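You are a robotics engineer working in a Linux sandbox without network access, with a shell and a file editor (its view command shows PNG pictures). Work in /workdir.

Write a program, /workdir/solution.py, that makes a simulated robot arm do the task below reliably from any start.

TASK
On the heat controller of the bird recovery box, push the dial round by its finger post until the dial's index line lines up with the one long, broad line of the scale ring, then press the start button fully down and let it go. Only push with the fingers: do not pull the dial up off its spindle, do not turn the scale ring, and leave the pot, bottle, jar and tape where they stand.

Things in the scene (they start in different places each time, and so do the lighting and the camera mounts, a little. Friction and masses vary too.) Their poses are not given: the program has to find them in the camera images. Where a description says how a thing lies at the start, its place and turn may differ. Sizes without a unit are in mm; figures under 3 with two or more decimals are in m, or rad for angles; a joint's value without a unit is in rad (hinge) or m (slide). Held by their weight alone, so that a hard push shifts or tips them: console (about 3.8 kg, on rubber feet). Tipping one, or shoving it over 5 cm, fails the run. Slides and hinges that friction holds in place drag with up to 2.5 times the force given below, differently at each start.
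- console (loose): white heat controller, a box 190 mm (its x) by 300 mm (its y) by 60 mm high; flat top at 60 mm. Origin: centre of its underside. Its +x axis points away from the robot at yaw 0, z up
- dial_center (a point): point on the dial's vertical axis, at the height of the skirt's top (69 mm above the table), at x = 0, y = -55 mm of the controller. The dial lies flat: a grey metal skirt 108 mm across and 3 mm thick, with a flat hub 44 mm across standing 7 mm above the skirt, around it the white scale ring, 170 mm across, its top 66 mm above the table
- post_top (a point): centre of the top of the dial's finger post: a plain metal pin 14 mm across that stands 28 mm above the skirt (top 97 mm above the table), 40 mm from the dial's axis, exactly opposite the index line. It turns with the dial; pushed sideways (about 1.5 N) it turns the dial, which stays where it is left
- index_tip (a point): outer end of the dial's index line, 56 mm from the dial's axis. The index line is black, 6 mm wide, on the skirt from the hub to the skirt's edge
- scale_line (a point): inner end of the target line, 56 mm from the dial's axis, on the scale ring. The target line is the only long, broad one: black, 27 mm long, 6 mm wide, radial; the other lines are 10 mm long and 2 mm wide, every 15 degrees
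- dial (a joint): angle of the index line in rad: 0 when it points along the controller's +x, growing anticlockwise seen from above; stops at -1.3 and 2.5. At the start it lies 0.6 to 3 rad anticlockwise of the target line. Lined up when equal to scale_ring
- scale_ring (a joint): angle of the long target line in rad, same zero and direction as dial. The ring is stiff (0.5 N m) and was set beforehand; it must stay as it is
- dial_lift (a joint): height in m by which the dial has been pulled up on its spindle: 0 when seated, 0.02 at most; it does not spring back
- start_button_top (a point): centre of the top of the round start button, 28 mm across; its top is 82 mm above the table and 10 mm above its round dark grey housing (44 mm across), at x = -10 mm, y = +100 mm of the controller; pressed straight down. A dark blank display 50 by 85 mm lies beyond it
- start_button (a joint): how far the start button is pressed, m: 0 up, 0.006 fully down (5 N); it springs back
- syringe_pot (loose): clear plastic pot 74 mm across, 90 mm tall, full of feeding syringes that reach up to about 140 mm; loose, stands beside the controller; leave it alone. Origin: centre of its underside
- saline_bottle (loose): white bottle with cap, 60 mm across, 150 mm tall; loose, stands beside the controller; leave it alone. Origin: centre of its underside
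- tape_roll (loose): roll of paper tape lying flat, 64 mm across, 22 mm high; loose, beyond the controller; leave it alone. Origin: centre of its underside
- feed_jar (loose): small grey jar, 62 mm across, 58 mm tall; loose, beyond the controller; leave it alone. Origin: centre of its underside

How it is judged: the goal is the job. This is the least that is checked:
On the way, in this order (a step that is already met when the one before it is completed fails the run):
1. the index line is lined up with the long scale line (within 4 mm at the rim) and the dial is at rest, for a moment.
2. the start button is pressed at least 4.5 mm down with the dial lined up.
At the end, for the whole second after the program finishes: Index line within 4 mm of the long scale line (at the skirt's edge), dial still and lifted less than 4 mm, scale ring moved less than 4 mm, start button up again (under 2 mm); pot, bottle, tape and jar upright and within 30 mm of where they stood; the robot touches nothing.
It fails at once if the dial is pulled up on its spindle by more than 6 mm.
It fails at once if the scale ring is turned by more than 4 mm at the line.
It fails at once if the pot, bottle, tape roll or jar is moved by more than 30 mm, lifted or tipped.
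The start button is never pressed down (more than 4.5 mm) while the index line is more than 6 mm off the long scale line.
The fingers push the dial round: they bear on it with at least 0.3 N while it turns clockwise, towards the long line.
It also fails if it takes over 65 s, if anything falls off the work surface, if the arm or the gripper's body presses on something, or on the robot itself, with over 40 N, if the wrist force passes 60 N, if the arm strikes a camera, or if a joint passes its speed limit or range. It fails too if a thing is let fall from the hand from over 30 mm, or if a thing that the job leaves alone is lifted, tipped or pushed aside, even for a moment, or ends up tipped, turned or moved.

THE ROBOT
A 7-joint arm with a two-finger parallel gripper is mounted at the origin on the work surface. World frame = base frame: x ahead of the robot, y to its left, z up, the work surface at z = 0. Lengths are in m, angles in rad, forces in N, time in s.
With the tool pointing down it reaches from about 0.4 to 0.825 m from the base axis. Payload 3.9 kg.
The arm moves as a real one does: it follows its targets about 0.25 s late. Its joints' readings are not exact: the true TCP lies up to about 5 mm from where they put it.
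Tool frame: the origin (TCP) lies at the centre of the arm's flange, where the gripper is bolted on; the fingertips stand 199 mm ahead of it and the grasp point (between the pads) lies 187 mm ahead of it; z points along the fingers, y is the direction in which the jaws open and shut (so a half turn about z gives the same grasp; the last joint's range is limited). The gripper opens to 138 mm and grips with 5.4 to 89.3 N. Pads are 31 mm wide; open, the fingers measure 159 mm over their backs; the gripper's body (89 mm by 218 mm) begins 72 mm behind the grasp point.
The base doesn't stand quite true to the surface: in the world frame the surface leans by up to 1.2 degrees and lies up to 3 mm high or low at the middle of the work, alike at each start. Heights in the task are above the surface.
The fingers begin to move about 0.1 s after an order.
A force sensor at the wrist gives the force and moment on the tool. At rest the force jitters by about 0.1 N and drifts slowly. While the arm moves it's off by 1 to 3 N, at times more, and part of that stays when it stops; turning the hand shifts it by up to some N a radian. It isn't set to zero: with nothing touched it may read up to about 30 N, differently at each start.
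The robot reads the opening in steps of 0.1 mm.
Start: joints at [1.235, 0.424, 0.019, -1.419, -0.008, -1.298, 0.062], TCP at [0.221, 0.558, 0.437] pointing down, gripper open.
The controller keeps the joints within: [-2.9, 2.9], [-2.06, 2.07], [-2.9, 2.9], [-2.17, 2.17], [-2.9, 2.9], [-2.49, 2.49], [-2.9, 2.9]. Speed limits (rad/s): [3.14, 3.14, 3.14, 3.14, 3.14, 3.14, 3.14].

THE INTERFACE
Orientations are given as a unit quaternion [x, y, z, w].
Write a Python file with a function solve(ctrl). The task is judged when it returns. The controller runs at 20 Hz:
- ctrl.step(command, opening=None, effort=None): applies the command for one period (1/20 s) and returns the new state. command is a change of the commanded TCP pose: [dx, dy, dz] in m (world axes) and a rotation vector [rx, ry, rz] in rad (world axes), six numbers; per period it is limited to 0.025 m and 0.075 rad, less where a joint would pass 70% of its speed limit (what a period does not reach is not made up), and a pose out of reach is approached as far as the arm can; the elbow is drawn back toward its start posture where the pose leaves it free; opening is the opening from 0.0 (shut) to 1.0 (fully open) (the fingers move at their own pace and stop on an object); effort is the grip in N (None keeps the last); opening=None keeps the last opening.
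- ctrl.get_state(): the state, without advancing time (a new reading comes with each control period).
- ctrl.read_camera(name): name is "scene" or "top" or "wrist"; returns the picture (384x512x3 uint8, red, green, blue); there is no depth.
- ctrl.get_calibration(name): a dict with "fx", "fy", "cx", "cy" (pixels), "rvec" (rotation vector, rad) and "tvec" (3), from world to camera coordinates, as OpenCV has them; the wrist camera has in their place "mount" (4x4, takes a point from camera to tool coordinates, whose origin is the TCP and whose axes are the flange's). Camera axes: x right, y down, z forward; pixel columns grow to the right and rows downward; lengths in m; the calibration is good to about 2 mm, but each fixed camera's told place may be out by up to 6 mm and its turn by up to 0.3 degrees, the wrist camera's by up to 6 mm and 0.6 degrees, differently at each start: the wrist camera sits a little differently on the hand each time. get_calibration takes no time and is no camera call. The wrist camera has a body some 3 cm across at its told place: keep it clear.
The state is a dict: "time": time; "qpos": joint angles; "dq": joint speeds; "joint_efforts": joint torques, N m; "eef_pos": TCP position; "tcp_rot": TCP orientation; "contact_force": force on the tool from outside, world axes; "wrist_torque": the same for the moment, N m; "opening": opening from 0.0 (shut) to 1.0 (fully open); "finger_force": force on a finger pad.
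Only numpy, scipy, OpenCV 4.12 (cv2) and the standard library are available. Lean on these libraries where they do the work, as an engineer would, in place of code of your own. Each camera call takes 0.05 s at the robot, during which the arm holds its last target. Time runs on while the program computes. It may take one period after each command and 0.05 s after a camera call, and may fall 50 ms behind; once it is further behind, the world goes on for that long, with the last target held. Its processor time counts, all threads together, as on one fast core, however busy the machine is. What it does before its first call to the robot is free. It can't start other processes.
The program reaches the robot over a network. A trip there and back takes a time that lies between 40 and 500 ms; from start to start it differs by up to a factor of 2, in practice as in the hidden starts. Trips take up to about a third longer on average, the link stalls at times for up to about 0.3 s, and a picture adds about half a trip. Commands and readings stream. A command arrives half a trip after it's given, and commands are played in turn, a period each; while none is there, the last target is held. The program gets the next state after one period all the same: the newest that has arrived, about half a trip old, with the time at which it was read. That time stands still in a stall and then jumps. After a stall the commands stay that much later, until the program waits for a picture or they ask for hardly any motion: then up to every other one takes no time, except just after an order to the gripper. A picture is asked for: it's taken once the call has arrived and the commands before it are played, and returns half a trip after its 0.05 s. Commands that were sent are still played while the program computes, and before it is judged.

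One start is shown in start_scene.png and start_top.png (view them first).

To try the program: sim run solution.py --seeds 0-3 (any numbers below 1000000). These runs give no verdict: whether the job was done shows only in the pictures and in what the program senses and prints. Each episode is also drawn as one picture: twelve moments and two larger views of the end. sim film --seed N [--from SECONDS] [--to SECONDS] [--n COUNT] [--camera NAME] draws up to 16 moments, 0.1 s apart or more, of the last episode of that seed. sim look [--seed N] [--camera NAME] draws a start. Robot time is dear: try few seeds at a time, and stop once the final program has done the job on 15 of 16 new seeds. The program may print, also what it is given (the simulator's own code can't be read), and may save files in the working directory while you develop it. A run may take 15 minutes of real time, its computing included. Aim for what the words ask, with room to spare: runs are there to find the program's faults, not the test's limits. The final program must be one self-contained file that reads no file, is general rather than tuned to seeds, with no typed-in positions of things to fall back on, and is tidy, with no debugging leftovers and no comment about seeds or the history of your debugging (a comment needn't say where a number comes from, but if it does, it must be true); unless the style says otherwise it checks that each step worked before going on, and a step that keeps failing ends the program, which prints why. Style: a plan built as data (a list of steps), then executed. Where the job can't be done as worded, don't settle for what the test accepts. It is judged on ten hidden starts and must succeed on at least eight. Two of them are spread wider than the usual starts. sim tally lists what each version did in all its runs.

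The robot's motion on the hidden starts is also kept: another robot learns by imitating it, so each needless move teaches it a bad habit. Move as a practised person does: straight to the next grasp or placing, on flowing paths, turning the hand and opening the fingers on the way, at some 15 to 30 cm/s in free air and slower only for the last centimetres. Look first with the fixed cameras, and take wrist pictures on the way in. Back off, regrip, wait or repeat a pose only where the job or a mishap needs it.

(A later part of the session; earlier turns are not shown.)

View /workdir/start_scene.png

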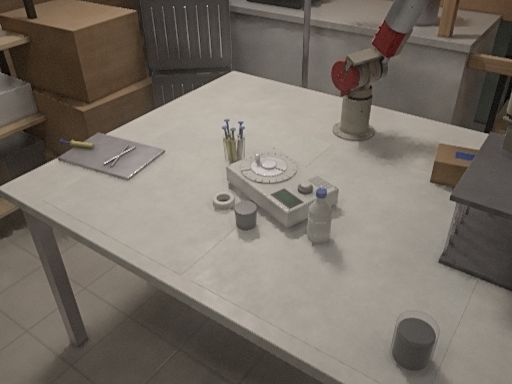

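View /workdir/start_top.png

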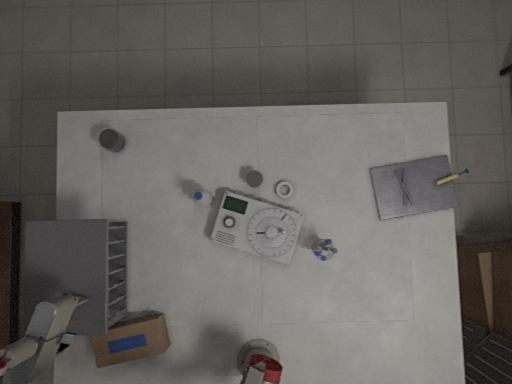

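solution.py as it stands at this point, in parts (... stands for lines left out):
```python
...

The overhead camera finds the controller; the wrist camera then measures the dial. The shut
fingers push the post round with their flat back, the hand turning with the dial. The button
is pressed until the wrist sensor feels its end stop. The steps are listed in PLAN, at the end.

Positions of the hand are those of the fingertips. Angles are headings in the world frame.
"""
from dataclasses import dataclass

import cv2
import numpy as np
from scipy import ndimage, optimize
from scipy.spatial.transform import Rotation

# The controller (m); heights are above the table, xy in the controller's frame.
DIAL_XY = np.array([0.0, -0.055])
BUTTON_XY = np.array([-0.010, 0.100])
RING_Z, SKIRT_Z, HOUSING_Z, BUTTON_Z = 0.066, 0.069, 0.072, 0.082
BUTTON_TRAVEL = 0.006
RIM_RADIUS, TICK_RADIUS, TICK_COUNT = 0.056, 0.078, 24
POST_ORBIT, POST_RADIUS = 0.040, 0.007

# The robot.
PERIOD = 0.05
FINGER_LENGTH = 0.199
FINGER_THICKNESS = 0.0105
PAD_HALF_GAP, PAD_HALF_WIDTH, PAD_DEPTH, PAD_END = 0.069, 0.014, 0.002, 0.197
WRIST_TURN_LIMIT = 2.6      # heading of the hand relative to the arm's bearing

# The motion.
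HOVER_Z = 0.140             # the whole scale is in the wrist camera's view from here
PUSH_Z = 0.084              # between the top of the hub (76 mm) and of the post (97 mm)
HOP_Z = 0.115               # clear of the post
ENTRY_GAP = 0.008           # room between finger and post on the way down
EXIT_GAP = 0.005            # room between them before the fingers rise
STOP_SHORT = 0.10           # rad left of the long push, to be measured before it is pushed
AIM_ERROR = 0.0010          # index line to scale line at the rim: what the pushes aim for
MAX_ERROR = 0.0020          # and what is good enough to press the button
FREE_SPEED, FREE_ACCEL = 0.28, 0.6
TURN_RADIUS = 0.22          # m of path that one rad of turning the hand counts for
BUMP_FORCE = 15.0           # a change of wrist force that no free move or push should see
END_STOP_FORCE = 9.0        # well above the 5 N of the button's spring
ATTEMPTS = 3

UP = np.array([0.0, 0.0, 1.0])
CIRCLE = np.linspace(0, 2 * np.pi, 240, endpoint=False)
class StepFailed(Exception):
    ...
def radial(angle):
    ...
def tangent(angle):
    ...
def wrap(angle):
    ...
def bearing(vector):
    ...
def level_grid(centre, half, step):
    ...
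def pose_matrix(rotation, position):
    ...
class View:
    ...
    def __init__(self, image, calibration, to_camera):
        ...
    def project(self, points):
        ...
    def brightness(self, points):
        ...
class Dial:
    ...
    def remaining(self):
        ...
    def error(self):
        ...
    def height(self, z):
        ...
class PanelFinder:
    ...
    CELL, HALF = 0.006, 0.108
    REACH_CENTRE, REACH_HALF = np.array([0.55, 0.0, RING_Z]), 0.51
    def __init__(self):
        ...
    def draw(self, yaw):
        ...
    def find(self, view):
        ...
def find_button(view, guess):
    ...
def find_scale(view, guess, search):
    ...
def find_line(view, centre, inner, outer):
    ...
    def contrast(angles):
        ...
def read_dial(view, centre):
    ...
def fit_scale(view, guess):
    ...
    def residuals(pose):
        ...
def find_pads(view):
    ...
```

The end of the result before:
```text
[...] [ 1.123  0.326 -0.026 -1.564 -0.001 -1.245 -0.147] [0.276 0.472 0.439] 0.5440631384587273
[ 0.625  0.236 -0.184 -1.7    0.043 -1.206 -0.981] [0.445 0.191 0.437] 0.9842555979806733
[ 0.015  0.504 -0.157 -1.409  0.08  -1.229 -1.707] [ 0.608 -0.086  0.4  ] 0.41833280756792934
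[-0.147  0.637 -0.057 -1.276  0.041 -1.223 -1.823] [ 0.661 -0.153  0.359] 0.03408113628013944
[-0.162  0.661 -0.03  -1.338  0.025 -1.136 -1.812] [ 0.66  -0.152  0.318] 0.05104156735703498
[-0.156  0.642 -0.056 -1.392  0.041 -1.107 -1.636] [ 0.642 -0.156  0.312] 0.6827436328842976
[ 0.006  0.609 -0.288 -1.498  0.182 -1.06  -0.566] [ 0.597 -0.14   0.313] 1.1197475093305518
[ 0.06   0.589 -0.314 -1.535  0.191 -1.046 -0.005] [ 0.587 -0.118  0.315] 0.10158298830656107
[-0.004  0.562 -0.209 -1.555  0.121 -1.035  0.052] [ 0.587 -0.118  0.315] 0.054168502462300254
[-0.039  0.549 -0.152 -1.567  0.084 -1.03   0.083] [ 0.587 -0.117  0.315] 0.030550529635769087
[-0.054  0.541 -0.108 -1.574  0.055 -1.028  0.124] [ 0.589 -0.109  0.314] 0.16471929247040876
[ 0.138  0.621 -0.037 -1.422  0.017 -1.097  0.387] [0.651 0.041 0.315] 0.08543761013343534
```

```bash
cd /workdir; python3 - <<'E'
s=open('solution.py').read()
s=s.replace("WRIST_TURN_LIMIT = 2.6 ","INNER_REACH = 0.41          # nearer to the base than this, the hand leans to reach\nLEAN_ARM = 0.45             # fingertips to wrist joint\nWRIST_TURN_LIMIT = 2.5 ")
s+='''

# ------------------------------------------------------------------------------- motion

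def bezier(*controls):
    """Points along the Bezier curve with these control points."""
    return interpolate.BPoly(np.array(controls)[:, None], [0, 1])(np.linspace(0, 1, 80))


def leg(poses, speed):
    """A stretch of path: rows of x, y, z, heading and top speed."""
    return np.column_stack([poses, np.broadcast_to(speed, len(poses))])


def timed(path):
    """The path's poses, one a period, from rest to rest within its speeds."""
    steps = np.linalg.norm(np.diff(path[:, :4], axis=0) * [1, 1, 1, TURN_RADIUS], axis=1)
    length = np.r_[0, np.cumsum(steps + 1e-9)]
    s = np.linspace(0, length[-1], 300)
    limit = np.interp(s, length, path[:, 4]) ** 2
    limit[[0, -1]] = 0
    speed = np.sqrt(np.min(limit + 2 * ACCELERATION * abs(s[:, None] - s), axis=1))
    time = np.r_[0, np.cumsum(2 * np.diff(s) / (speed[1:] + speed[:-1]))]
    progress = np.interp(np.arange(-1, time[-1] / PERIOD + 2) * PERIOD, time, s)
    progress = ndimage.uniform_filter1d(progress, 3, mode="nearest")[1:]
    return np.column_stack([np.interp(progress, length, column) for column in path[:, :4].T])


class Arm:
    """Moves the fingertips through poses (x, y, z, heading), the hand pointing down."""

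    def __init__(self, ctrl):
        self.ctrl = ctrl
        self.state = ctrl.get_state()
        self.idle_force = self.force
        self.opening = None
        self.take_over()

    @property
    def force(self):
        return np.array(self.state["contact_force"])

    @property
    def tip(self):
        rotation = Rotation.from_quat(self.state["tcp_rot"])
        return self.state["eef_pos"] + rotation.apply(FINGER_LENGTH * UP)

    def take_over(self):
        """Count further commands from where the resting arm is measured to be."""
        self.tcp = np.array(self.state["eef_pos"])
        self.rotation = Rotation.from_quat(self.state["tcp_rot"])
        tip = self.tip
        heading = bearing(tip) + wrap(bearing(self.rotation.apply([1, 0, 0])) - bearing(tip))
        self.pose = np.r_[tip, heading]

    def step(self, pose):
        tip = pose[:3]
        lean = np.clip((INNER_REACH - np.hypot(*tip[:2])) / LEAN_ARM, 0, 0.15)
        rotation = (Rotation.from_rotvec(lean * tangent(bearing(tip)))
                    * Rotation.from_euler("xz", [np.pi, pose[3]]))
        tcp = tip - rotation.apply(FINGER_LENGTH * UP)
        command = np.r_[tcp - self.tcp, (rotation * self.rotation.inv()).as_rotvec()]
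        self.state = self.ctrl.step(command, opening=self.opening, effort=GRIP_FORCE)
        self.tcp, self.rotation, self.pose = tcp, rotation, np.array(pose)

    def follow(self, *legs, guarded=True):
        for pose in timed(np.vstack(legs)):
            self.step(pose)
            if guarded and np.linalg.norm(self.force - self.idle_force) > BUMP_FORCE:
                raise StepFailed("the hand bumped into something")

    def settle(self):
        """Let the lagging arm arrive at its last target."""
        for count in range(40):
            self.step(self.pose)
            if count >= 4 and np.max(np.abs(self.state["dq"])) < 0.05:
                return

    def wrist_picture(self):
        """A wrist picture and the tool's pose at its moment, between two readings."""
        before = self.state
        image = self.ctrl.read_camera("wrist")
        after = self.state = self.ctrl.get_state()
        rotation = Rotation.from_quat([before["tcp_rot"], after["tcp_rot"]]).mean()
        return image, pose_matrix(rotation, np.mean([before["eef_pos"], after["eef_pos"]], axis=0))


# -------------------------------------------------------------------------------- steps

class Job:
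    """The steps of the job and what they have found out so far."""

    def __init__(self, ctrl):
        self.panel_finder = PanelFinder()
        self.ctrl = ctrl
        self.arm = Arm(ctrl)
        self.wrist = ctrl.get_calibration("wrist")
        self.mount = np.array(self.wrist["mount"], dtype=float)
        self.dial = None
        self.dial_to_button = None
        self.side = 1           # 1: the fingers push clockwise; -1: anticlockwise

    def beside_post(self, index, gap, z):
        """Pose with the fingers' back a gap behind the post, for a heading of the index line."""
        ahead = bearing(self.dial.centre)
        turn = wrap(self.dial.target - ahead) + wrap(index - self.dial.target - 1.5) + 1.5
        heading = ahead + np.clip(turn, -WRIST_TURN_LIMIT, WRIST_TURN_LIMIT)
        post = self.dial.centre - POST_ORBIT * radial(index)
        tip = post - self.side * (POST_RADIUS + FINGER_THICKNESS + gap) * tangent(heading)
        return np.r_[tip[:2], self.dial.height(z), heading]

    def above_button(self, z):
        xy = self.dial.centre[:2] + self.dial_to_button
        return np.r_[xy, self.dial.height(z), self.arm.pose[3]]

    def lift_off(self):
        """Path away from the post, sideways first so that the finger does not drag it up."""
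        pose = self.arm.pose
        back = np.r_[-self.side * EXIT_GAP * tangent(pose[3]), 0]
        top = pose + back
        top[2] = max(pose[2], self.dial.height(CLEAR_Z))
        return bezier(pose, pose + back, pose + back, top)

    def measure_dial(self):
        image, tool = self.arm.wrist_picture()
        view = View(image, self.wrist, np.linalg.inv(tool @ self.mount))
        self.dial = read_dial(view, fit_scale(view, self.dial.centre))
        print('  t=%.2f remaining %.3f err %.2f mm'%(self.arm.state['time'],self.dial.remaining,self.dial.remaining*56),'cmd-read',np.round((self.arm.pose[:3]-self.arm.tip)*1000,1),'F',np.round(self.arm.force-self.arm.idle_force,1))#DBG

    def find_controller(self):
        calibration = self.ctrl.get_calibration("top")
        to_camera = pose_matrix(Rotation.from_rotvec(np.ravel(calibration["rvec"])),
                                np.ravel(calibration["tvec"]))
        view = View(self.ctrl.read_camera("top"), calibration, to_camera)
        guess, yaw = self.panel_finder.find(view)
        button = find_button(view, guess)
        dx, dy = DIAL_XY - BUTTON_XY
        guess = np.r_[button[:2], RING_Z] + dx * radial(yaw) + dy * tangent(yaw)
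        self.dial = read_dial(view, find_scale(view, guess, 0.021)[0])
        offset = (button - self.dial.centre)[:2]
        if abs(np.linalg.norm(offset) - np.hypot(dx, dy)) > 0.010:
            raise StepFailed("the dial and the button are not the right distance apart")
        self.dial_to_button = offset * np.hypot(dx, dy) / np.linalg.norm(offset)
        print('  top',self.dial,'yaw',yaw)#DBG

    def locate_wrist_camera(self):
        image, _ = self.arm.wrist_picture()
        self.mount[:3, 3] -= find_pads(View(image, self.wrist, np.linalg.inv(self.mount)))

    def approach_dial(self):
        """Swing round the base at the starting height, shutting the fingers, and dip at the end."""
        def polar(pose):
            return np.r_[np.hypot(*pose[:2]), bearing(pose), pose[2:]]

        self.arm.opening = 0.0
        start = polar(self.arm.pose)
        end = polar(self.beside_post(self.dial.index, ENTRY_GAP, HOVER_Z))
        over = np.r_[end[:2], start[2], end[3]]
        path = bezier(start, (start + over) / 2, over, end)
        path[:, :2] = path[:, :1] * radial(path[:, 1])[:, :2]
        self.arm.follow(leg(path, FREE_SPEED))
        self.arm.settle()
        if self.arm.state["opening"] > 0.02:
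            raise StepFailed("the fingers did not shut")

    def look_closely(self):
        self.measure_dial()
        self.arm.take_over()
        self.arm.idle_force = self.arm.force

    def rise_and_look(self):
        """After a mishap: go back to above the post and measure the dial afresh."""
        rise = self.lift_off()
        hover = self.beside_post(self.dial.index, ENTRY_GAP, HOVER_Z)
        over = np.r_[rise[-1, :2], hover[2], rise[-1, 3]]
        self.arm.follow(leg(rise, NEAR_SPEED), leg(bezier(rise[-1], over, hover), FREE_SPEED),
                        guarded=False)
        self.arm.settle()
        self.look_closely()

    def push_round(self):
        """Come down behind the post and push it round to just short of the target."""
        dial = self.dial
        self.side = 1 if dial.remaining > 0 else -1
        short = min(STOP_SHORT, abs(dial.remaining))
        goal = dial.index - dial.remaining + self.side * short
        hover = self.beside_post(dial.index, ENTRY_GAP, HOVER_Z - 0.02)
        entry = self.beside_post(dial.index, ENTRY_GAP, CLEAR_Z)
        corner = self.beside_post(dial.index, ENTRY_GAP, PUSH_Z)
        arc = np.array([self.beside_post(index, 0, PUSH_Z)
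                        for index in np.linspace(dial.index, goal, 80)])
        self.arm.follow(leg(bezier(self.arm.pose, hover, entry), FREE_SPEED),
                        leg(bezier(entry, corner, corner, corner, arc[0]),
                            np.linspace(NEAR_SPEED, TOUCH_SPEED, 80)),
                        leg(arc, TURN_SPEED * TURN_RADIUS))
        self.arm.settle()
        self.measure_dial()
        if abs(self.dial.remaining) > STOP_SHORT + 0.15:
            raise StepFailed(f"the dial did not follow: {self.dial.remaining:.2f} rad are left")

    def line_up(self):
        """Push on by what the wrist camera shows to be left, until the two lines meet."""
        if self.side * self.dial.remaining * RIM_RADIUS < -MAX_ERROR:
            self.rise_and_look()
            self.push_round()
        for _ in range(4):
            dial = self.dial
            if self.side * dial.remaining * RIM_RADIUS < AIM_ERROR:
                break
            arc = np.array([self.beside_post(dial.index - turn, 0, PUSH_Z)
                            for turn in np.linspace(0, dial.remaining, 20)])
            self.arm.follow(leg(self.arm.pose + arc - arc[0], TOUCH_SPEED))
            self.arm.settle()
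            self.measure_dial()
        if self.dial.error > MAX_ERROR:
            raise StepFailed(f"the index line is {1000 * self.dial.error:.1f} mm off")
        print(f"index line {1000 * self.dial.error:.1f} mm from the long scale line")

    def go_to_button(self):
        rise = self.lift_off()
        end = self.above_button(BUTTON_Z + 0.008)
        crest = self.dial.height(HOVER_Z)
        hop = bezier(rise[-1], np.r_[rise[-1, :2], crest, end[3]], np.r_[end[:2], crest, end[3]], end)
        self.arm.follow(leg(rise, NEAR_SPEED), leg(hop, FREE_SPEED),
                        leg(bezier(end, self.above_button(BUTTON_Z - 0.003)), TOUCH_SPEED))

    def press_button(self):
        """Press on slowly until the force shows that the button is on its end stop."""
        arm = self.arm
        free_force = arm.force[2]
        bottom = self.dial.height(BUTTON_Z - BUTTON_TRAVEL)
        while arm.force[2] - free_force < END_STOP_FORCE:
            if arm.pose[2] < bottom - 0.010:
                raise StepFailed("the button's end stop was not felt")
            arm.step(arm.pose - [0, 0, PRESS_SPEED * PERIOD, 0])
            print('   %.2f cmd %.1f tip %.1f F %.1f'%(arm.state['time'],(arm.pose[2]-bottom)*1000,(arm.tip[2]-bottom)*1000,arm.force[2]-free_force))#DBG
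        if arm.tip[2] > bottom + 0.004:
            raise StepFailed("the fingers were stopped above the button's end stop")
        print(f"button down on its end stop, with {arm.force[2] - free_force:.0f} N")

    def release_button(self):
        self.arm.follow(leg(bezier(self.arm.pose, self.above_button(HOP_Z)), FREE_SPEED),
                        guarded=False)
        self.arm.settle()
        if self.arm.tip[2] < self.dial.height(BUTTON_Z + 0.010):
            raise StepFailed("the fingers have not left the button")

    def return_to_button(self):
        """After a failed press: let go, and come down again."""
        self.release_button()
        self.arm.follow(leg(bezier(self.arm.pose, self.above_button(BUTTON_Z)), TOUCH_SPEED))


@dataclass
class Step:
    name: str
    action: Callable        # raises StepFailed unless its own check is met
    recover: Callable | None = None     # done before the action is tried again


PLAN = [
    Step("find the controller", Job.find_controller),
    Step("locate the wrist camera", Job.locate_wrist_camera),
    Step("go to the dial", Job.approach_dial),
    Step("measure the dial", Job.look_closely),
    Step("push the dial round", Job.push_round, Job.rise_and_look),
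    Step("line up the index", Job.line_up),
    Step("go to the button", Job.go_to_button),
    Step("press the button", Job.press_button, Job.return_to_button),
    Step("let the button go", Job.release_button),
]


def execute(step, job):
    """Try a step a few times; says whether it worked."""
    for attempt in range(ATTEMPTS):
        try:
            if attempt and step.recover:
                step.recover(job)
            step.action(job)
            return True
        except StepFailed as failure:
            print(f"{step.name}: {failure}")
    return False


def solve(ctrl):
    job = Job(ctrl)
    for step in PLAN:
        if not execute(step, job):
            print(f"giving up: could not {step.name}")
            return
    print("done")
'''
s=s.replace("from scipy import ndimage","from scipy import interpolate, ndimage").replace("from dataclasses import dataclass\n","from dataclasses import dataclass\nfrom typing import Callable\n")
s=s.replace("FREE_SPEED, FREE_ACCEL = 0.28, 0.6\n","FREE_SPEED, NEAR_SPEED, TOUCH_SPEED, PRESS_SPEED = 0.28, 0.10, 0.04, 0.008\nACCELERATION = 0.6\nTURN_SPEED = 1.1            # rad/s, of the dial and the hand\nGRIP_FORCE = 30.0\n")
s=s.replace("HOP_Z = 0.115               # clear of the post","CLEAR_Z = 0.105             # just above the post\nHOP_Z = 0.125")
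open('solution.py','w').write(s)
E
cat > dev/mk.sh <<'E'
#!/bin/bash
# wraps solution.py with a logger
(cat solution.py; cat <<'X'
import pickle
_solve=solve
class Rec:
    def __init__(s,c): s.c=c; s.log=[]; s.pics=[]
    def __getattr__(s,n): return getattr(s.c,n)
    def step(s,*a,**k):
        st=s.c.step(*a,**k); s.log.append((a[0],st)); return st
    def read_camera(s,n):
        b=s.c.get_state(); im=s.c.read_camera(n); s.pics.append((n,im,b,s.c.get_state(),len(s.log))); return im
_J=Job.__init__; JOBS=[]
def _i(self,c): _J(self,c); JOBS.append(self)
Job.__init__=_i
def solve(ctrl):
    r=Rec(ctrl)
    try: _solve(r)
    finally:
        j=JOBS[-1]; tag='%d'%(abs(ctrl.get_calibration('top')['tvec'][0])*1e6); print('log',tag)
        pickle.dump(dict(log=r.log,pics=r.pics,dial=vars(j.dial),b=j.dial_to_button,mount=j.mount),open('dev/r_%s.pkl'%tag,'wb'))
X
) > dev/run.py
E
chmod +x dev/mk.sh; dev/mk.sh; sim run dev/run.py --seeds 2
```

```text
seed 2: ran (16.71 s, 0.21 s of it while the program computed)
  peaks (forces smoothed over 0.04 s; joint_speed as a share of its limit): {'wrist_N': 15.26, 'joint_speed': 0.33}
  printed:
      top Dial(centre=array([ 0.62455516, -0.112192  ,  0.066     ]), index=np.float64(1.6230759847368932), target=np.float64(6.008024901306454)) yaw -0.20943951023931956
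      pads [-4.3  2.1  0.4] 0.86
      fit 20 [ 619.  -110.5   68.8] [-6.5 13.6 -0.2] 0.13
      t=5.01 remaining 1.888 err 105.73 mm cmd-read [-7.7  0.8 -1.7] F [ 0.  -0.1 -0.4]
      fit 15 [ 618.9 -109.8   68.6] [-9.6 14.6  0.7] 0.14
      t=10.11 remaining 0.119 err 6.64 mm cmd-read [0.5 0.4 1.1] F [-1.3 -3.1 -1.7]
      fit 16 [ 618.9 -109.8   68.3] [-8.9 15.6 14.2] 0.19
      t=11.53 remaining -0.027 err -1.49 mm cmd-read [ 0.4 -0.9  1.2] F [-2.2 -2.7 -0.9]
    index line 1.5 mm from the long scale line
       13.32 cmd 2.6 tip 10.9 F -0.1
       13.37 cmd 2.2 tip 9.5 F -0.3
       13.42 cmd 1.8 tip 8.2 F 0.3
       13.47 cmd 1.4 tip 6.4 F 0.0
       13.53 cmd 1.0 tip 5.0 F -0.1
       13.57 cmd 0.6 tip 4.0 F 0.7
       13.62 cmd 0.2 tip 3.5 F 2.0
       13.68 cmd -0.2 tip 2.9 F 2.1
       13.72 cmd -0.6 tip 2.3 F 2.2
       13.78 cmd -1.0 tip 1.6 F 2.8
       13.82 cmd -1.4 tip 1.1 F 3.0
       13.88 cmd -1.8 tip 0.6 F 3.2
       13.93 cmd -2.2 tip 0.1 F 3.7
       13.97 cmd -2.6 tip -0.3 F 3.9
       14.03 cmd -3.0 tip -0.7 F 3.9
       14.07 cmd -3.4 tip -1.1 F 4.3
       14.12 cmd -3.8 tip -1.5 F 4.5
       14.18 cmd -4.2 tip -1.9 F 6.9
       14.22 cmd -4.6 tip -1.9 F 7.6
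       14.28 cmd -5.0 tip -1.9 F 9.2
    button down on its end stop, with 9 N
    done
    log 22414
seed 2 drawn, picture: /workdir/pics/film_5_2.png
1 run
```

View /workdir/pics/film_5_2.png

```bash
cd /workdir; cat > dev/show.py <<'E'
import pickle,sys; sys.path.insert(0,'.')
from solution import *
np.set_printoptions(precision=1,suppress=True,linewidth=200)
d=pickle.load(open(f'dev/r_{sys.argv[1]}.pkl','rb')); c=d['dial']['centre']
at={p[4] for p in d['pics']}; F0=d['pics'][2][3]['contact_force']; prev=None
for i,(cmd,s) in enumerate(d['log']):
    if i in at: print('--- pic')
    R=Rotation.from_quat(s['tcp_rot']); tip=s['eef_pos']+R.apply([0,0,.199]); h=bearing(R.apply([1,0,0]))
    rel=tip-c
    if i>=int(sys.argv[2]) : print(i,'%.2f'%s['time'],'v%.0f w%.2f'%(np.linalg.norm(cmd[:3])*2e4,cmd[5]*20),'rad %.1f tan %.1f z %.1f h %.3f'%(-rel@radial(h)*1e3,-rel@tangent(h)*1e3,rel[2]*1e3+66,h),s['contact_force']-F0,'%.3f'%abs(s['dq']).max())
    
ims=[p[1][...,::-1] for p in d['pics'][2:]]
cv2.imwrite('m.png',np.hstack(ims[:4]))
E
python3 dev/show.py 22414 60
```

View /workdir/m.png

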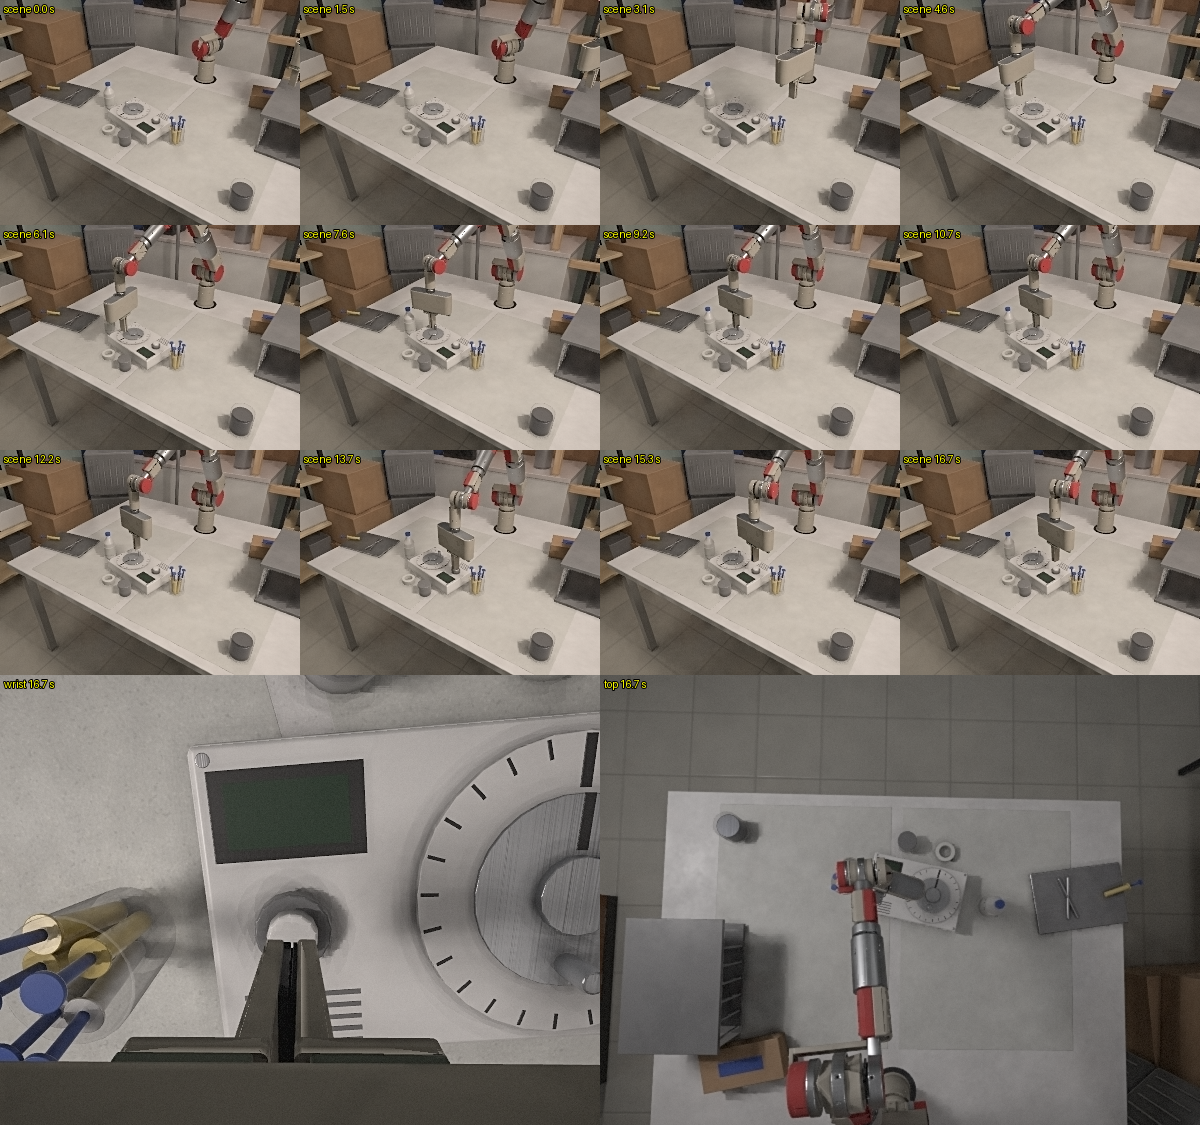

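```text
--- pic
60 3.63 v279 w0.12 rad -183.4 tan 23.8 z 223.6 h 1.507 [-0.3 -0.8  0.7] 0.545
61 3.68 v279 w0.12 rad -169.7 tan 28.2 z 222.2 h 1.513 [-0.4 -1.7  1.5] 0.542
62 3.73 v279 w0.12 rad -158.2 tan 31.5 z 220.8 h 1.518 [-0.7 -0.7  1.1] 0.544
63 3.78 v279 w0.12 rad -142.0 tan 35.5 z 218.9 h 1.525 [-1.3  1.5  1.3] 0.537
64 3.83 v279 w0.12 rad -128.0 tan 38.5 z 217.1 h 1.531 [-0.7  0.6  1.7] 0.536
65 3.88 v279 w0.12 rad -116.2 tan 40.6 z 215.5 h 1.536 [-0.5  1.   1.9] 0.538
66 3.93 v279 w0.12 rad -99.7 tan 43.0 z 213.0 h 1.542 [1.1 1.  1.2] 0.533
67 3.98 v276 w0.11 rad -87.8 tan 44.4 z 211.1 h 1.547 [0.1 1.3 0.3] 0.533
68 4.03 v265 w0.11 rad -73.5 tan 45.8 z 208.8 h 1.552 [ 1.1 -0.  -0.5] 0.530
69 4.08 v243 w0.09 rad -56.6 tan 47.1 z 205.9 h 1.558 [ 0.5 -1.   0. ] 0.525
70 4.12 v214 w0.08 rad -44.5 tan 47.9 z 203.8 h 1.562 [-1.4 -0.1  0.7] 0.520
71 4.18 v184 w0.06 rad -27.5 tan 48.7 z 200.6 h 1.567 [-2.8  0.9  1.1] 0.508
72 4.23 v154 w0.04 rad -12.7 tan 49.3 z 197.6 h 1.570 [-0.1  0.4  0.8] 0.475
73 4.28 v124 w0.02 rad 0.8 tan 49.3 z 193.9 h 1.574 [1.3 0.2 1.3] 0.449
74 4.33 v91 w0.01 rad 12.0 tan 48.1 z 189.0 h 1.580 [0.9 0.  0.4] 0.416
75 4.38 v60 w0.00 rad 20.5 tan 47.0 z 184.4 h 1.583 [-1.5 -0.7  0.6] 0.364
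76 4.43 v36 w0.00 rad 31.0 tan 45.5 z 177.8 h 1.587 [-0.7 -0.8  0.3] 0.294
77 4.47 v17 w0.00 rad 37.0 tan 44.5 z 173.0 h 1.590 [-1.1 -0.5  1.8] 0.248
78 4.53 v7 w0.00 rad 42.1 tan 42.8 z 165.3 h 1.594 [-1.6 -1.3  1.2] 0.195
79 4.58 v0 w0.00 rad 43.8 tan 41.5 z 158.7 h 1.599 [-0.6 -0.4 -0.2] 0.168
80 4.63 v0 w0.00 rad 44.4 tan 40.6 z 153.2 h 1.604 [-0.4 -0.2  0.6] 0.142
81 4.68 v0 w0.00 rad 44.5 tan 40.1 z 149.0 h 1.607 [-0.4 -0.5  0.8] 0.109
82 4.72 v0 w0.00 rad 44.4 tan 39.8 z 146.3 h 1.609 [ 0.5 -0.1  0.2] 0.084
83 4.78 v0 w0.00 rad 44.0 tan 39.5 z 143.6 h 1.612 [ 0.2  0.2 -0.2] 0.055
84 4.83 v0 w0.00 rad 43.8 tan 39.3 z 142.0 h 1.613 [0.4 0.5 0.2] 0.040
--- pic
85 5.06 v31 w0.00 rad 43.7 tan 38.8 z 139.1 h 1.616 [-0.1  0.2  0.2] 0.011
86 5.11 v20 w0.00 rad 43.7 tan 38.8 z 138.8 h 1.616 [ 0.1 -0.1  0.1] 0.010
87 5.16 v45 w0.01 rad 43.8 tan 38.7 z 138.7 h 1.617 [-0.3  0.1  0.5] 0.010
88 5.21 v73 w0.02 rad 44.1 tan 38.7 z 138.5 h 1.617 [-0.1 -0.2  0.6] 0.024
89 5.26 v105 w0.02 rad 44.2 tan 38.5 z 137.8 h 1.617 [-0.   0.2  0.7] 0.037
90 5.30 v132 w0.02 rad 44.3 tan 38.4 z 137.3 h 1.617 [-0.3  0.4  0. ] 0.018
91 5.36 v143 w0.02 rad 44.6 tan 38.2 z 136.9 h 1.617 [0.1 0.2 1. ] 0.054
92 5.40 v134 w0.01 rad 44.7 tan 37.8 z 136.1 h 1.617 [-0.1  0.7  1.7] 0.087
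93 5.46 v113 w0.00 rad 44.4 tan 36.2 z 133.1 h 1.617 [-0.1 -0.4  0.7] 0.173
94 5.51 v99 w0.00 rad 43.8 tan 34.1 z 129.4 h 1.617 [-1.4  0.1  0.5] 0.212
95 5.56 v92 w0.00 rad 43.3 tan 31.9 z 125.3 h 1.617 [-1.2  0.7  1.1] 0.230
96 5.61 v85 w0.00 rad 42.5 tan 29.5 z 120.8 h 1.618 [-0.5  0.5  1.3] 0.214
97 5.66 v75 w-0.00 rad 41.8 tan 27.9 z 115.6 h 1.619 [-1.   0.1 -0.2] 0.255
98 5.71 v57 w0.00 rad 41.3 tan 27.2 z 110.2 h 1.621 [ 0.9 -0.2  0.5] 0.240
99 5.76 v52 w0.00 rad 40.9 tan 26.6 z 105.1 h 1.621 [ 0.2 -0.6  0.9] 0.220
100 5.81 v52 w-0.00 rad 40.6 tan 26.2 z 100.2 h 1.622 [ 0.   0.2 -0.5] 0.208
101 5.86 v16 w-0.28 rad 40.3 tan 25.8 z 95.7 h 1.622 [-0.2 -1.   0.1] 0.190
102 5.91 v18 w-0.41 rad 40.1 tan 24.8 z 91.8 h 1.623 [ 0.3 -0.3  0.2] 0.163
103 5.96 v24 w-0.54 rad 40.3 tan 23.3 z 89.0 h 1.623 [-0.5  0.8 -0.5] 0.142
104 6.01 v30 w-0.68 rad 40.8 tan 21.7 z 87.1 h 1.622 [-0.4  0.2  0.4] 0.119
105 6.06 v35 w-0.81 rad 41.5 tan 20.1 z 85.0 h 1.619 [-0.4 -0.   0.9] 0.112
106 6.11 v41 w-0.94 rad 41.8 tan 19.1 z 83.5 h 1.609 [-0.5  0.4  1.1] 0.199
107 6.16 v45 w-1.03 rad 42.1 tan 20.6 z 82.6 h 1.595 [0.5 0.3 1. ] 0.280
108 6.21 v47 w-1.07 rad 41.9 tan 20.5 z 81.5 h 1.575 [ 1.9 -0.3  0.5] 0.385
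109 6.26 v47 w-1.08 rad 41.8 tan 21.2 z 81.4 h 1.549 [ 3.2 -1.   2.9] 0.470
110 6.31 v47 w-1.08 rad 41.6 tan 21.5 z 80.8 h 1.518 [ 3.7 -0.1  2.7] 0.569
111 6.36 v47 w-1.08 rad 41.6 tan 21.2 z 80.0 h 1.481 [2.6 0.5 2.5] 0.666
112 6.40 v47 w-1.08 rad 41.6 tan 21.0 z 79.6 h 1.446 [ 2.6 -0.9  2.4] 0.727
113 6.46 v47 w-1.08 rad 41.6 tan 21.0 z 79.5 h 1.394 [ 3.1 -0.3  3.4] 0.794
114 6.51 v47 w-1.08 rad 41.5 tan 21.1 z 79.5 h 1.345 [ 3.2 -1.4  3.6] 0.836
115 6.56 v47 w-1.08 rad 41.4 tan 21.1 z 79.5 h 1.295 [ 4.2 -1.4  2.3] 0.876
116 6.60 v47 w-1.08 rad 41.4 tan 21.1 z 79.5 h 1.252 [ 2.5 -2.5  2.8] 0.888
117 6.66 v47 w-1.08 rad 41.3 tan 21.2 z 79.5 h 1.191 [ 2.1 -2.5  2.1] 0.916
118 6.71 v47 w-1.08 rad 41.3 tan 21.3 z 79.6 h 1.138 [ 4.2 -1.3  2. ] 0.928
119 6.76 v47 w-1.08 rad 41.2 tan 21.4 z 79.6 h 1.084 [ 4.  -1.6  3.1] 0.942
120 6.81 v47 w-1.08 rad 41.1 tan 21.6 z 79.6 h 1.030 [ 4.4 -1.2  4.2] 0.950
121 6.85 v47 w-1.08 rad 41.0 tan 21.7 z 79.7 h 0.985 [ 3.2 -1.9  3.6] 0.958
122 6.90 v47 w-1.08 rad 40.9 tan 21.8 z 79.7 h 0.930 [ 2.  -2.5  3.5] 0.957
123 6.95 v47 w-1.08 rad 40.9 tan 21.9 z 79.7 h 0.877 [ 2.5 -2.2  3.6] 0.958
124 7.01 v47 w-1.08 rad 40.7 tan 22.0 z 79.8 h 0.814 [ 2.7 -2.7  3.2] 0.966
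125 7.05 v47 w-1.08 rad 40.7 tan 22.1 z 79.8 h 0.769 [ 2.  -1.8  3. ] 0.972
126 7.11 v47 w-1.08 rad 40.6 tan 22.2 z 79.8 h 0.706 [ 2.5 -2.5  3.9] 0.981
127 7.16 v47 w-1.08 rad 40.5 tan 22.3 z 79.8 h 0.652 [ 2.6 -3.1  3.9] 0.982
128 7.21 v47 w-1.08 rad 40.4 tan 22.4 z 79.8 h 0.598 [ 1.7 -2.7  3.4] 0.990
129 7.26 v47 w-1.08 rad 40.3 tan 22.5 z 79.9 h 0.544 [ 1.2 -3.6  3.5] 0.997
130 7.31 v47 w-1.08 rad 40.2 tan 22.6 z 79.9 h 0.490 [ 1.2 -3.4  3.2] 1.001
131 7.36 v47 w-1.08 rad 40.1 tan 22.8 z 79.9 h 0.436 [ 0.8 -2.5  3.2] 1.007
132 7.40 v46 w-1.05 rad 40.1 tan 23.0 z 79.9 h 0.392 [ 0.7 -3.   2.4] 1.012
133 7.46 v42 w-0.97 rad 40.0 tan 23.2 z 79.9 h 0.329 [ 1.1 -3.7  2.4] 1.015
134 7.51 v37 w-0.85 rad 39.8 tan 23.4 z 80.0 h 0.276 [ 1.7 -3.4  1.8] 1.020
135 7.56 v31 w-0.71 rad 39.7 tan 23.6 z 80.0 h 0.223 [ 1.3 -3.2  2.9] 1.021
136 7.61 v25 w-0.58 rad 39.6 tan 23.9 z 80.0 h 0.171 [ 0.9 -3.7  3.6] 1.006
137 7.66 v19 w-0.45 rad 39.5 tan 24.0 z 80.0 h 0.119 [ 1.1 -3.8  2.5] 0.968
138 7.71 v13 w-0.30 rad 39.5 tan 24.1 z 80.0 h 0.070 [-0.3 -3.8  1.9] 0.915
139 7.76 v8 w-0.18 rad 39.4 tan 24.1 z 80.0 h 0.025 [-1.9 -3.2  2.2] 0.845
140 7.80 v3 w-0.08 rad 39.4 tan 24.2 z 80.0 h -0.009 [-1.5 -3.3  3.1] 0.770
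141 7.86 v1 w-0.03 rad 39.3 tan 24.1 z 80.0 h -0.050 [-2.3 -3.8  3. ] 0.653
142 7.91 v0 w0.00 rad 39.3 tan 24.1 z 80.0 h -0.080 [-2.3 -4.   3.2] 0.549
143 7.95 v0 w0.00 rad 39.3 tan 24.1 z 80.0 h -0.100 [-2.3 -3.6  2.9] 0.466
144 8.00 v0 w0.00 rad 39.3 tan 24.1 z 79.9 h -0.120 [-1.5 -2.8  3.3] 0.371
145 8.06 v0 w0.00 rad 39.1 tan 24.7 z 80.0 h -0.139 [-0.7 -2.3  2. ] 0.269
146 8.11 v0 w0.00 rad 39.0 tan 24.8 z 80.2 h -0.150 [ 0.7 -3.6  0.5] 0.205
147 8.15 v0 w0.00 rad 39.2 tan 23.9 z 80.3 h -0.155 [ 0. -4. -1.] 0.155
148 8.21 v0 w0.00 rad 39.8 tan 22.2 z 80.5 h -0.160 [-1.1 -2.9 -1.9] 0.125
149 8.26 v0 w0.00 rad 40.0 tan 21.3 z 80.8 h -0.162 [-1.3 -2.7 -1.9] 0.108
150 8.31 v0 w0.00 rad 40.1 tan 20.6 z 81.3 h -0.164 [-1.4 -2.6 -1.9] 0.108
151 8.36 v0 w0.00 rad 40.1 tan 20.1 z 81.8 h -0.165 [-1.6 -3.  -1.6] 0.108
152 8.41 v0 w0.00 rad 40.1 tan 19.7 z 82.2 h -0.166 [-1.  -2.9 -1.4] 0.106
153 8.46 v0 w0.00 rad 40.1 tan 19.4 z 82.6 h -0.166 [-0.5 -3.  -1.6] 0.104
154 8.51 v0 w0.00 rad 40.1 tan 19.1 z 82.8 h -0.166 [-0.9 -3.1 -1.6] 0.098
155 8.56 v0 w0.00 rad 40.1 tan 19.0 z 83.0 h -0.167 [-0.8 -3.  -1.7] 0.100
156 8.61 v0 w0.00 rad 40.2 tan 18.9 z 83.2 h -0.167 [-0.6 -3.1 -1.8] 0.097
157 8.66 v0 w0.00 rad 40.2 tan 18.8 z 83.3 h -0.167 [-0.9 -3.  -1.5] 0.093
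158 8.71 v0 w0.00 rad 40.2 tan 18.8 z 83.3 h -0.167 [-1.  -3.1 -1.7] 0.091
159 8.76 v0 w0.00 rad 40.2 tan 18.8 z 83.3 h -0.167 [-1.  -3.  -1.7] 0.089
160 8.80 v0 w0.00 rad 40.2 tan 18.8 z 83.3 h -0.167 [-1.1 -3.1 -1.7] 0.087
161 8.86 v0 w0.00 rad 40.2 tan 18.8 z 83.3 h -0.167 [-1.1 -3.1 -1.6] 0.085
162 8.91 v0 w0.00 rad 40.2 tan 18.8 z 83.3 h -0.167 [-1.2 -3.  -1.6] 0.082
163 8.96 v0 w0.00 rad 40.1 tan 18.8 z 83.3 h -0.167 [-1.2 -3.  -1.6] 0.081
164 9.01 v0 w0.00 rad 40.1 tan 18.8 z 83.3 h -0.167 [-1.3 -3.  -1.6] 0.081
165 9.06 v0 w0.00 rad 40.1 tan 18.8 z 83.3 h -0.167 [-1.3 -3.1 -1.6] 0.078
166 9.10 v0 w0.00 rad 40.1 tan 18.8 z 83.3 h -0.167 [-1.3 -3.  -1.6] 0.080
167 9.15 v0 w0.00 rad 40.1 tan 18.8 z 83.3 h -0.167 [-1.2 -3.2 -1.7] 0.075
168 9.21 v0 w0.00 rad 40.2 tan 18.8 z 83.3 h -0.167 [-1.2 -3.1 -1.7] 0.076
169 9.26 v0 w0.00 rad 40.2 tan 18.8 z 83.3 h -0.167 [-1.2 -3.  -1.8] 0.076
170 9.31 v0 w0.00 rad 40.2 tan 18.8 z 83.3 h -0.167 [-1.2 -3.1 -1.7] 0.072
171 9.36 v0 w0.00 rad 40.2 tan 18.8 z 83.3 h -0.167 [-1.2 -3.1 -1.7] 0.073
172 9.41 v0 w0.00 rad 40.2 tan 18.7 z 83.3 h -0.167 [-1.3 -3.  -1.5] 0.071
173 9.46 v0 w0.00 rad 40.2 tan 18.7 z 83.3 h -0.167 [-1.2 -3.1 -1.5] 0.070
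174 9.51 v0 w0.00 rad 40.2 tan 18.7 z 83.3 h -0.167 [-1.3 -3.2 -1.5] 0.070
175 9.56 v0 w0.00 rad 40.2 tan 18.7 z 83.4 h -0.167 [-1.3 -3.2 -1.6] 0.068
176 9.61 v0 w0.00 rad 40.2 tan 18.7 z 83.3 h -0.167 [-1.3 -3.1 -1.5] 0.065
177 9.62 v0 w0.00 rad 40.2 tan 18.7 z 83.3 h -0.167 [-1.3 -3.1 -1.6] 0.068
178 9.62 v0 w0.00 rad 40.2 tan 18.7 z 83.3 h -0.167 [-1.3 -3.1 -1.6] 0.068
179 9.76 v0 w0.00 rad 40.2 tan 18.7 z 83.3 h -0.167 [-1.4 -3.2 -1.5] 0.060
180 9.80 v0 w0.00 rad 40.2 tan 18.7 z 83.3 h -0.167 [-1.2 -3.2 -1.6] 0.054
181 9.85 v0 w0.00 rad 40.2 tan 18.7 z 83.3 h -0.167 [-1.3 -3.2 -1.6] 0.044
--- pic
182 10.15 v1 w-0.02 rad 40.2 tan 18.7 z 83.3 h -0.167 [-1.3 -3.2 -1.7] 0.040
183 10.21 v3 w-0.08 rad 40.2 tan 18.7 z 83.3 h -0.167 [-1.3 -3.2 -1.7] 0.029
184 10.25 v6 w-0.14 rad 40.2 tan 18.7 z 83.3 h -0.167 [-1.3 -3.2 -1.7] 0.022
185 10.31 v8 w-0.18 rad 40.2 tan 18.7 z 83.3 h -0.167 [-1.2 -3.2 -1.7] 0.025
186 10.36 v8 w-0.18 rad 40.2 tan 18.7 z 83.3 h -0.168 [-1.2 -3.3 -1.6] 0.040
187 10.41 v8 w-0.18 rad 40.2 tan 18.7 z 83.3 h -0.170 [-1.4 -3.2 -1.6] 0.067
188 10.46 v8 w-0.18 rad 40.2 tan 18.8 z 83.3 h -0.173 [-1.3 -3.2 -1.6] 0.098
189 10.51 v8 w-0.18 rad 40.2 tan 18.8 z 83.3 h -0.178 [-1.4 -3.1 -1.7] 0.124
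190 10.55 v8 w-0.18 rad 40.2 tan 18.8 z 83.3 h -0.183 [-1.3 -3.  -1.8] 0.142
191 10.61 v8 w-0.18 rad 40.2 tan 18.8 z 83.3 h -0.191 [-1.2 -3.3 -2. ] 0.159
192 10.66 v8 w-0.18 rad 40.2 tan 18.8 z 83.3 h -0.198 [-0.8 -2.6 -2. ] 0.170
193 10.71 v8 w-0.18 rad 40.2 tan 19.0 z 83.3 h -0.206 [-0.7 -2.2 -1.5] 0.178
194 10.75 v8 w-0.18 rad 40.1 tan 19.1 z 83.4 h -0.213 [-0.8 -2.7 -1.6] 0.176
195 10.81 v7 w-0.17 rad 40.1 tan 19.4 z 83.4 h -0.223 [-1.2 -2.8 -1.4] 0.182
196 10.86 v5 w-0.12 rad 40.0 tan 19.6 z 83.4 h -0.232 [-1.6 -3.1 -1.1] 0.185
197 10.91 v2 w-0.06 rad 40.0 tan 19.9 z 83.4 h -0.241 [-1.2 -3.2 -1.3] 0.189
198 10.95 v0 w-0.01 rad 39.9 tan 20.1 z 83.4 h -0.248 [-1.1 -3.4 -1.5] 0.189
199 11.00 v0 w0.00 rad 39.9 tan 20.1 z 83.4 h -0.257 [-1.3 -3.4 -1.6] 0.181
200 11.06 v0 w0.00 rad 39.9 tan 19.9 z 83.4 h -0.265 [-1.4 -3.1 -1.3] 0.159
201 11.11 v0 w0.00 rad 40.0 tan 19.7 z 83.4 h -0.271 [-1.8 -2.8 -1. ] 0.131
202 11.16 v0 w0.00 rad 40.1 tan 19.5 z 83.4 h -0.276 [-1.3 -2.7 -1.3] 0.104
203 11.21 v0 w0.00 rad 40.2 tan 19.0 z 83.4 h -0.278 [-1.3 -3.3 -1.1] 0.082
204 11.26 v0 w0.00 rad 40.3 tan 18.4 z 83.3 h -0.280 [-1.5 -2.9 -1.2] 0.065
205 11.31 v0 w0.00 rad 40.4 tan 17.7 z 83.3 h -0.281 [-1.8 -2.8 -0.8] 0.053
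206 11.35 v0 w0.00 rad 40.4 tan 17.4 z 83.3 h -0.281 [-2.  -2.8 -1.1] 0.045
--- pic
207 11.57 v5 w-0.00 rad 40.4 tan 17.5 z 83.3 h -0.285 [-2.3 -2.7 -0.7] 0.031
208 11.62 v20 w0.00 rad 40.4 tan 17.5 z 83.3 h -0.285 [-2.3 -2.4 -0.7] 0.024
209 11.68 v44 w0.00 rad 40.4 tan 17.5 z 83.3 h -0.286 [-2.7 -2.6 -0.6] 0.019
210 11.72 v71 w0.00 rad 40.4 tan 17.5 z 83.3 h -0.286 [-2.6 -2.5 -0.2] 0.020
211 11.78 v91 w0.00 rad 40.4 tan 17.5 z 83.2 h -0.285 [-2.5 -2.4 -0.2] 0.043
212 11.82 v99 w0.00 rad 40.4 tan 17.5 z 83.2 h -0.283 [-2.3 -2.1 -0.2] 0.036
213 11.88 v103 w0.00 rad 39.7 tan 17.6 z 83.7 h -0.283 [-0.5 -0.9  0.1] 0.041
214 11.93 v114 w0.00 rad 39.3 tan 18.1 z 84.8 h -0.283 [-0.3 -0.1  0.3] 0.047
215 11.97 v136 w-0.00 rad 39.4 tan 19.1 z 86.1 h -0.283 [-0.2  0.3  0.8] 0.061
216 12.03 v167 w0.00 rad 40.5 tan 20.8 z 88.5 h -0.284 [-0.3 -0.7 -0.2] 0.130
217 12.07 v197 w-0.00 rad 42.4 tan 21.9 z 91.0 h -0.285 [-0.4 -0.3 -1. ] 0.236
218 12.12 v227 w0.00 rad 44.3 tan 22.4 z 94.8 h -0.286 [-1.9 -0.4 -1.7] 0.157
219 12.18 v254 w0.00 rad 43.2 tan 21.8 z 99.8 h -0.286 [-0.5 -0.5 -0.9] 0.180
220 12.22 v272 w0.00 rad 41.7 tan 20.5 z 104.2 h -0.288 [ 0.4 -1.8  0.6] 0.203
221 12.28 v280 w0.00 rad 40.2 tan 16.6 z 110.1 h -0.289 [-0.6 -3.   1.1] 0.229
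222 12.32 v280 w-0.00 rad 38.9 tan 10.3 z 114.3 h -0.290 [-0.9 -1.5  0.9] 0.288
223 12.38 v280 w0.00 rad 37.7 tan 1.7 z 118.0 h -0.289 [-1.3 -1.   0.4] 0.336
224 12.43 v280 w0.00 rad 36.4 tan -8.4 z 120.9 h -0.288 [-1.  -0.1  1. ] 0.378
225 12.47 v277 w0.00 rad 35.3 tan -19.6 z 123.9 h -0.288 [-1.  -2.1  0.1] 0.413
226 12.53 v263 w0.00 rad 33.7 tan -31.7 z 127.4 h -0.288 [-0.7 -2.1 -0.2] 0.430
227 12.57 v240 w-0.00 rad 31.7 tan -44.4 z 130.3 h -0.287 [ 0.  -0.6  0.6] 0.442
228 12.62 v210 w0.00 rad 30.0 tan -57.6 z 131.2 h -0.287 [-1.  -2.2  1.9] 0.448
229 12.68 v180 w0.00 rad 28.8 tan -70.9 z 130.9 h -0.286 [-1.4 -0.6  1.6] 0.443
230 12.72 v150 w0.00 rad 27.5 tan -84.2 z 129.8 h -0.286 [ 1.1 -1.1  2. ] 0.428
231 12.78 v120 w0.00 rad 26.2 tan -97.1 z 127.9 h -0.285 [0.6 1.1 1.2] 0.398
232 12.82 v90 w0.00 rad 25.2 tan -109.5 z 125.2 h -0.284 [0.1 1.3 1.5] 0.361
233 12.88 v64 w0.00 rad 24.8 tan -121.3 z 121.7 h -0.282 [-0.8  2.   1.8] 0.315
234 12.93 v47 w0.00 rad 24.5 tan -132.6 z 117.6 h -0.278 [-1.6  0.2  0.8] 0.278
235 12.97 v40 w0.00 rad 24.1 tan -143.3 z 112.7 h -0.274 [-0.3  4.   0.3] 0.239
236 13.03 v40 w0.00 rad 23.1 tan -148.7 z 107.2 h -0.275 [-0.9  2.6  0.5] 0.185
237 13.07 v39 w0.00 rad 21.6 tan -149.8 z 102.2 h -0.278 [-0.  -0.6  0.1] 0.152
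238 13.12 v31 w0.00 rad 21.1 tan -150.6 z 97.9 h -0.280 [-0.5 -0.1  0.8] 0.122
239 13.18 v18 w0.00 rad 21.0 tan -151.4 z 94.2 h -0.282 [-0.7 -0.4  0.1] 0.102
240 13.22 v5 w0.00 rad 20.8 tan -152.1 z 91.3 h -0.284 [-0.7 -0.3 -0.1] 0.082
241 13.28 v0 w0.00 rad 20.7 tan -152.7 z 88.9 h -0.284 [-0.6  0.7  0.3] 0.068
242 13.32 v8 w0.00 rad 20.5 tan -153.2 z 86.9 h -0.284 [-1.1  0.2  0.3] 0.065
243 13.37 v8 w0.00 rad 19.7 tan -153.9 z 85.5 h -0.285 [-0.8 -0.3  0. ] 0.095
244 13.42 v8 w0.00 rad 18.5 tan -154.6 z 84.2 h -0.285 [-0.6 -0.6  0.7] 0.136
245 13.47 v8 w0.00 rad 18.3 tan -154.9 z 82.4 h -0.285 [-0.2 -0.3  0.4] 0.052
246 13.53 v8 w0.00 rad 19.2 tan -154.6 z 81.0 h -0.285 [-0.6  0.   0.2] 0.041
247 13.57 v8 w0.00 rad 20.0 tan -154.2 z 80.0 h -0.285 [-0.8 -0.2  1. ] 0.047
248 13.62 v8 w0.00 rad 20.0 tan -154.2 z 79.5 h -0.285 [-0.3 -0.2  2.4] 0.035
249 13.68 v8 w0.00 rad 20.0 tan -154.2 z 78.9 h -0.285 [0.1 0.1 2.4] 0.040
250 13.72 v8 w0.00 rad 20.0 tan -154.2 z 78.3 h -0.285 [-0.3 -0.1  2.6] 0.034
251 13.78 v8 w0.00 rad 20.0 tan -154.2 z 77.6 h -0.285 [0.  0.3 3.1] 0.027
252 13.82 v8 w0.00 rad 20.1 tan -154.2 z 77.1 h -0.286 [-0.  -0.2  3.3] 0.027
253 13.88 v8 w0.00 rad 20.1 tan -154.2 z 76.6 h -0.286 [-0.1  0.2  3.5] 0.022
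254 13.93 v8 w0.00 rad 20.1 tan -154.1 z 76.1 h -0.285 [0.5 0.4 4.1] 0.018
255 13.97 v8 w0.00 rad 20.1 tan -154.1 z 75.7 h -0.285 [0.7 0.4 4.3] 0.016
256 14.03 v8 w0.00 rad 20.1 tan -154.1 z 75.3 h -0.285 [0.8 0.2 4.3] 0.013
257 14.07 v8 w0.00 rad 20.1 tan -154.1 z 74.9 h -0.285 [1.6 0.3 4.7] 0.017
258 14.12 v8 w0.00 rad 20.1 tan -154.1 z 74.5 h -0.285 [1.9 0.5 4.8] 0.015
259 14.18 v8 w0.00 rad 20.1 tan -154.1 z 74.1 h -0.285 [2.2 0.6 7.2] 0.016
260 14.22 v8 w0.00 rad 20.1 tan -154.1 z 74.1 h -0.285 [1.7 0.5 7.9] 0.019
261 14.28 v8 w0.00 rad 20.0 tan -154.1 z 74.1 h -0.285 [1.2 0.3 9.5] 0.015
262 14.32 v5 w0.00 rad 20.0 tan -154.1 z 74.0 h -0.284 [ 1.   0.5 11. ] 0.016
263 14.38 v20 w0.00 rad 20.0 tan -154.1 z 74.0 h -0.285 [ 0.4  0.3 12.6] 0.015
264 14.43 v45 w0.00 rad 20.1 tan -154.1 z 74.0 h -0.285 [ 0.   0.5 14.1] 0.016
265 14.47 v75 w0.00 rad 20.1 tan -154.1 z 73.9 h -0.285 [-0.   0.6 14.9] 0.015
266 14.53 v105 w0.00 rad 20.1 tan -154.1 z 73.9 h -0.285 [-0.1  0.7 15.2] 0.014
267 14.57 v135 w0.00 rad 20.1 tan -154.1 z 73.9 h -0.285 [-0.1  0.7 15.6] 0.013
268 14.62 v155 w0.00 rad 20.1 tan -154.1 z 73.9 h -0.285 [-0.1  0.7 15.8] 0.015
269 14.68 v155 w0.00 rad 20.1 tan -154.1 z 73.9 h -0.285 [ 0.8  0.8 15.4] 0.018
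270 14.72 v135 w0.00 rad 20.1 tan -154.1 z 74.0 h -0.285 [ 4.1  0.7 12.4] 0.018
271 14.77 v105 w0.00 rad 21.0 tan -153.8 z 74.3 h -0.285 [5.3 0.9 5.3] 0.239
272 14.82 v75 w0.00 rad 25.7 tan -152.0 z 75.8 h -0.285 [ 0.1 -0.3  2.1] 0.271
273 14.87 v45 w0.00 rad 26.8 tan -151.5 z 79.3 h -0.283 [ 0.4 -0.   0.4] 0.279
274 14.93 v20 w0.00 rad 28.1 tan -150.7 z 86.4 h -0.284 [-2.5  0.2 -0.3] 0.343
275 14.97 v5 w0.00 rad 28.6 tan -150.1 z 93.6 h -0.285 [-2.4 -0.7  0.4] 0.312
276 15.03 v0 w0.00 rad 27.4 tan -150.1 z 100.8 h -0.286 [-2.  -1.3  1. ] 0.171
277 15.07 v0 w0.00 rad 25.2 tan -150.6 z 107.1 h -0.287 [-0.6 -0.5  1.3] 0.116
278 15.12 v0 w0.00 rad 23.4 tan -150.9 z 112.1 h -0.287 [-0.8  0.1  2. ] 0.086
279 15.18 v0 w0.00 rad 22.3 tan -151.0 z 115.7 h -0.288 [-1.2  0.3  1. ] 0.072
280 15.22 v0 w0.00 rad 22.0 tan -150.7 z 118.2 h -0.289 [-0.4  0.1  0.9] 0.076
281 15.28 v0 w0.00 rad 22.1 tan -150.3 z 119.9 h -0.290 [-1.1 -0.2  0.5] 0.058
282 15.32 v0 w0.00 rad 22.2 tan -149.8 z 121.0 h -0.291 [-0.9  0.3  0.9] 0.045
```

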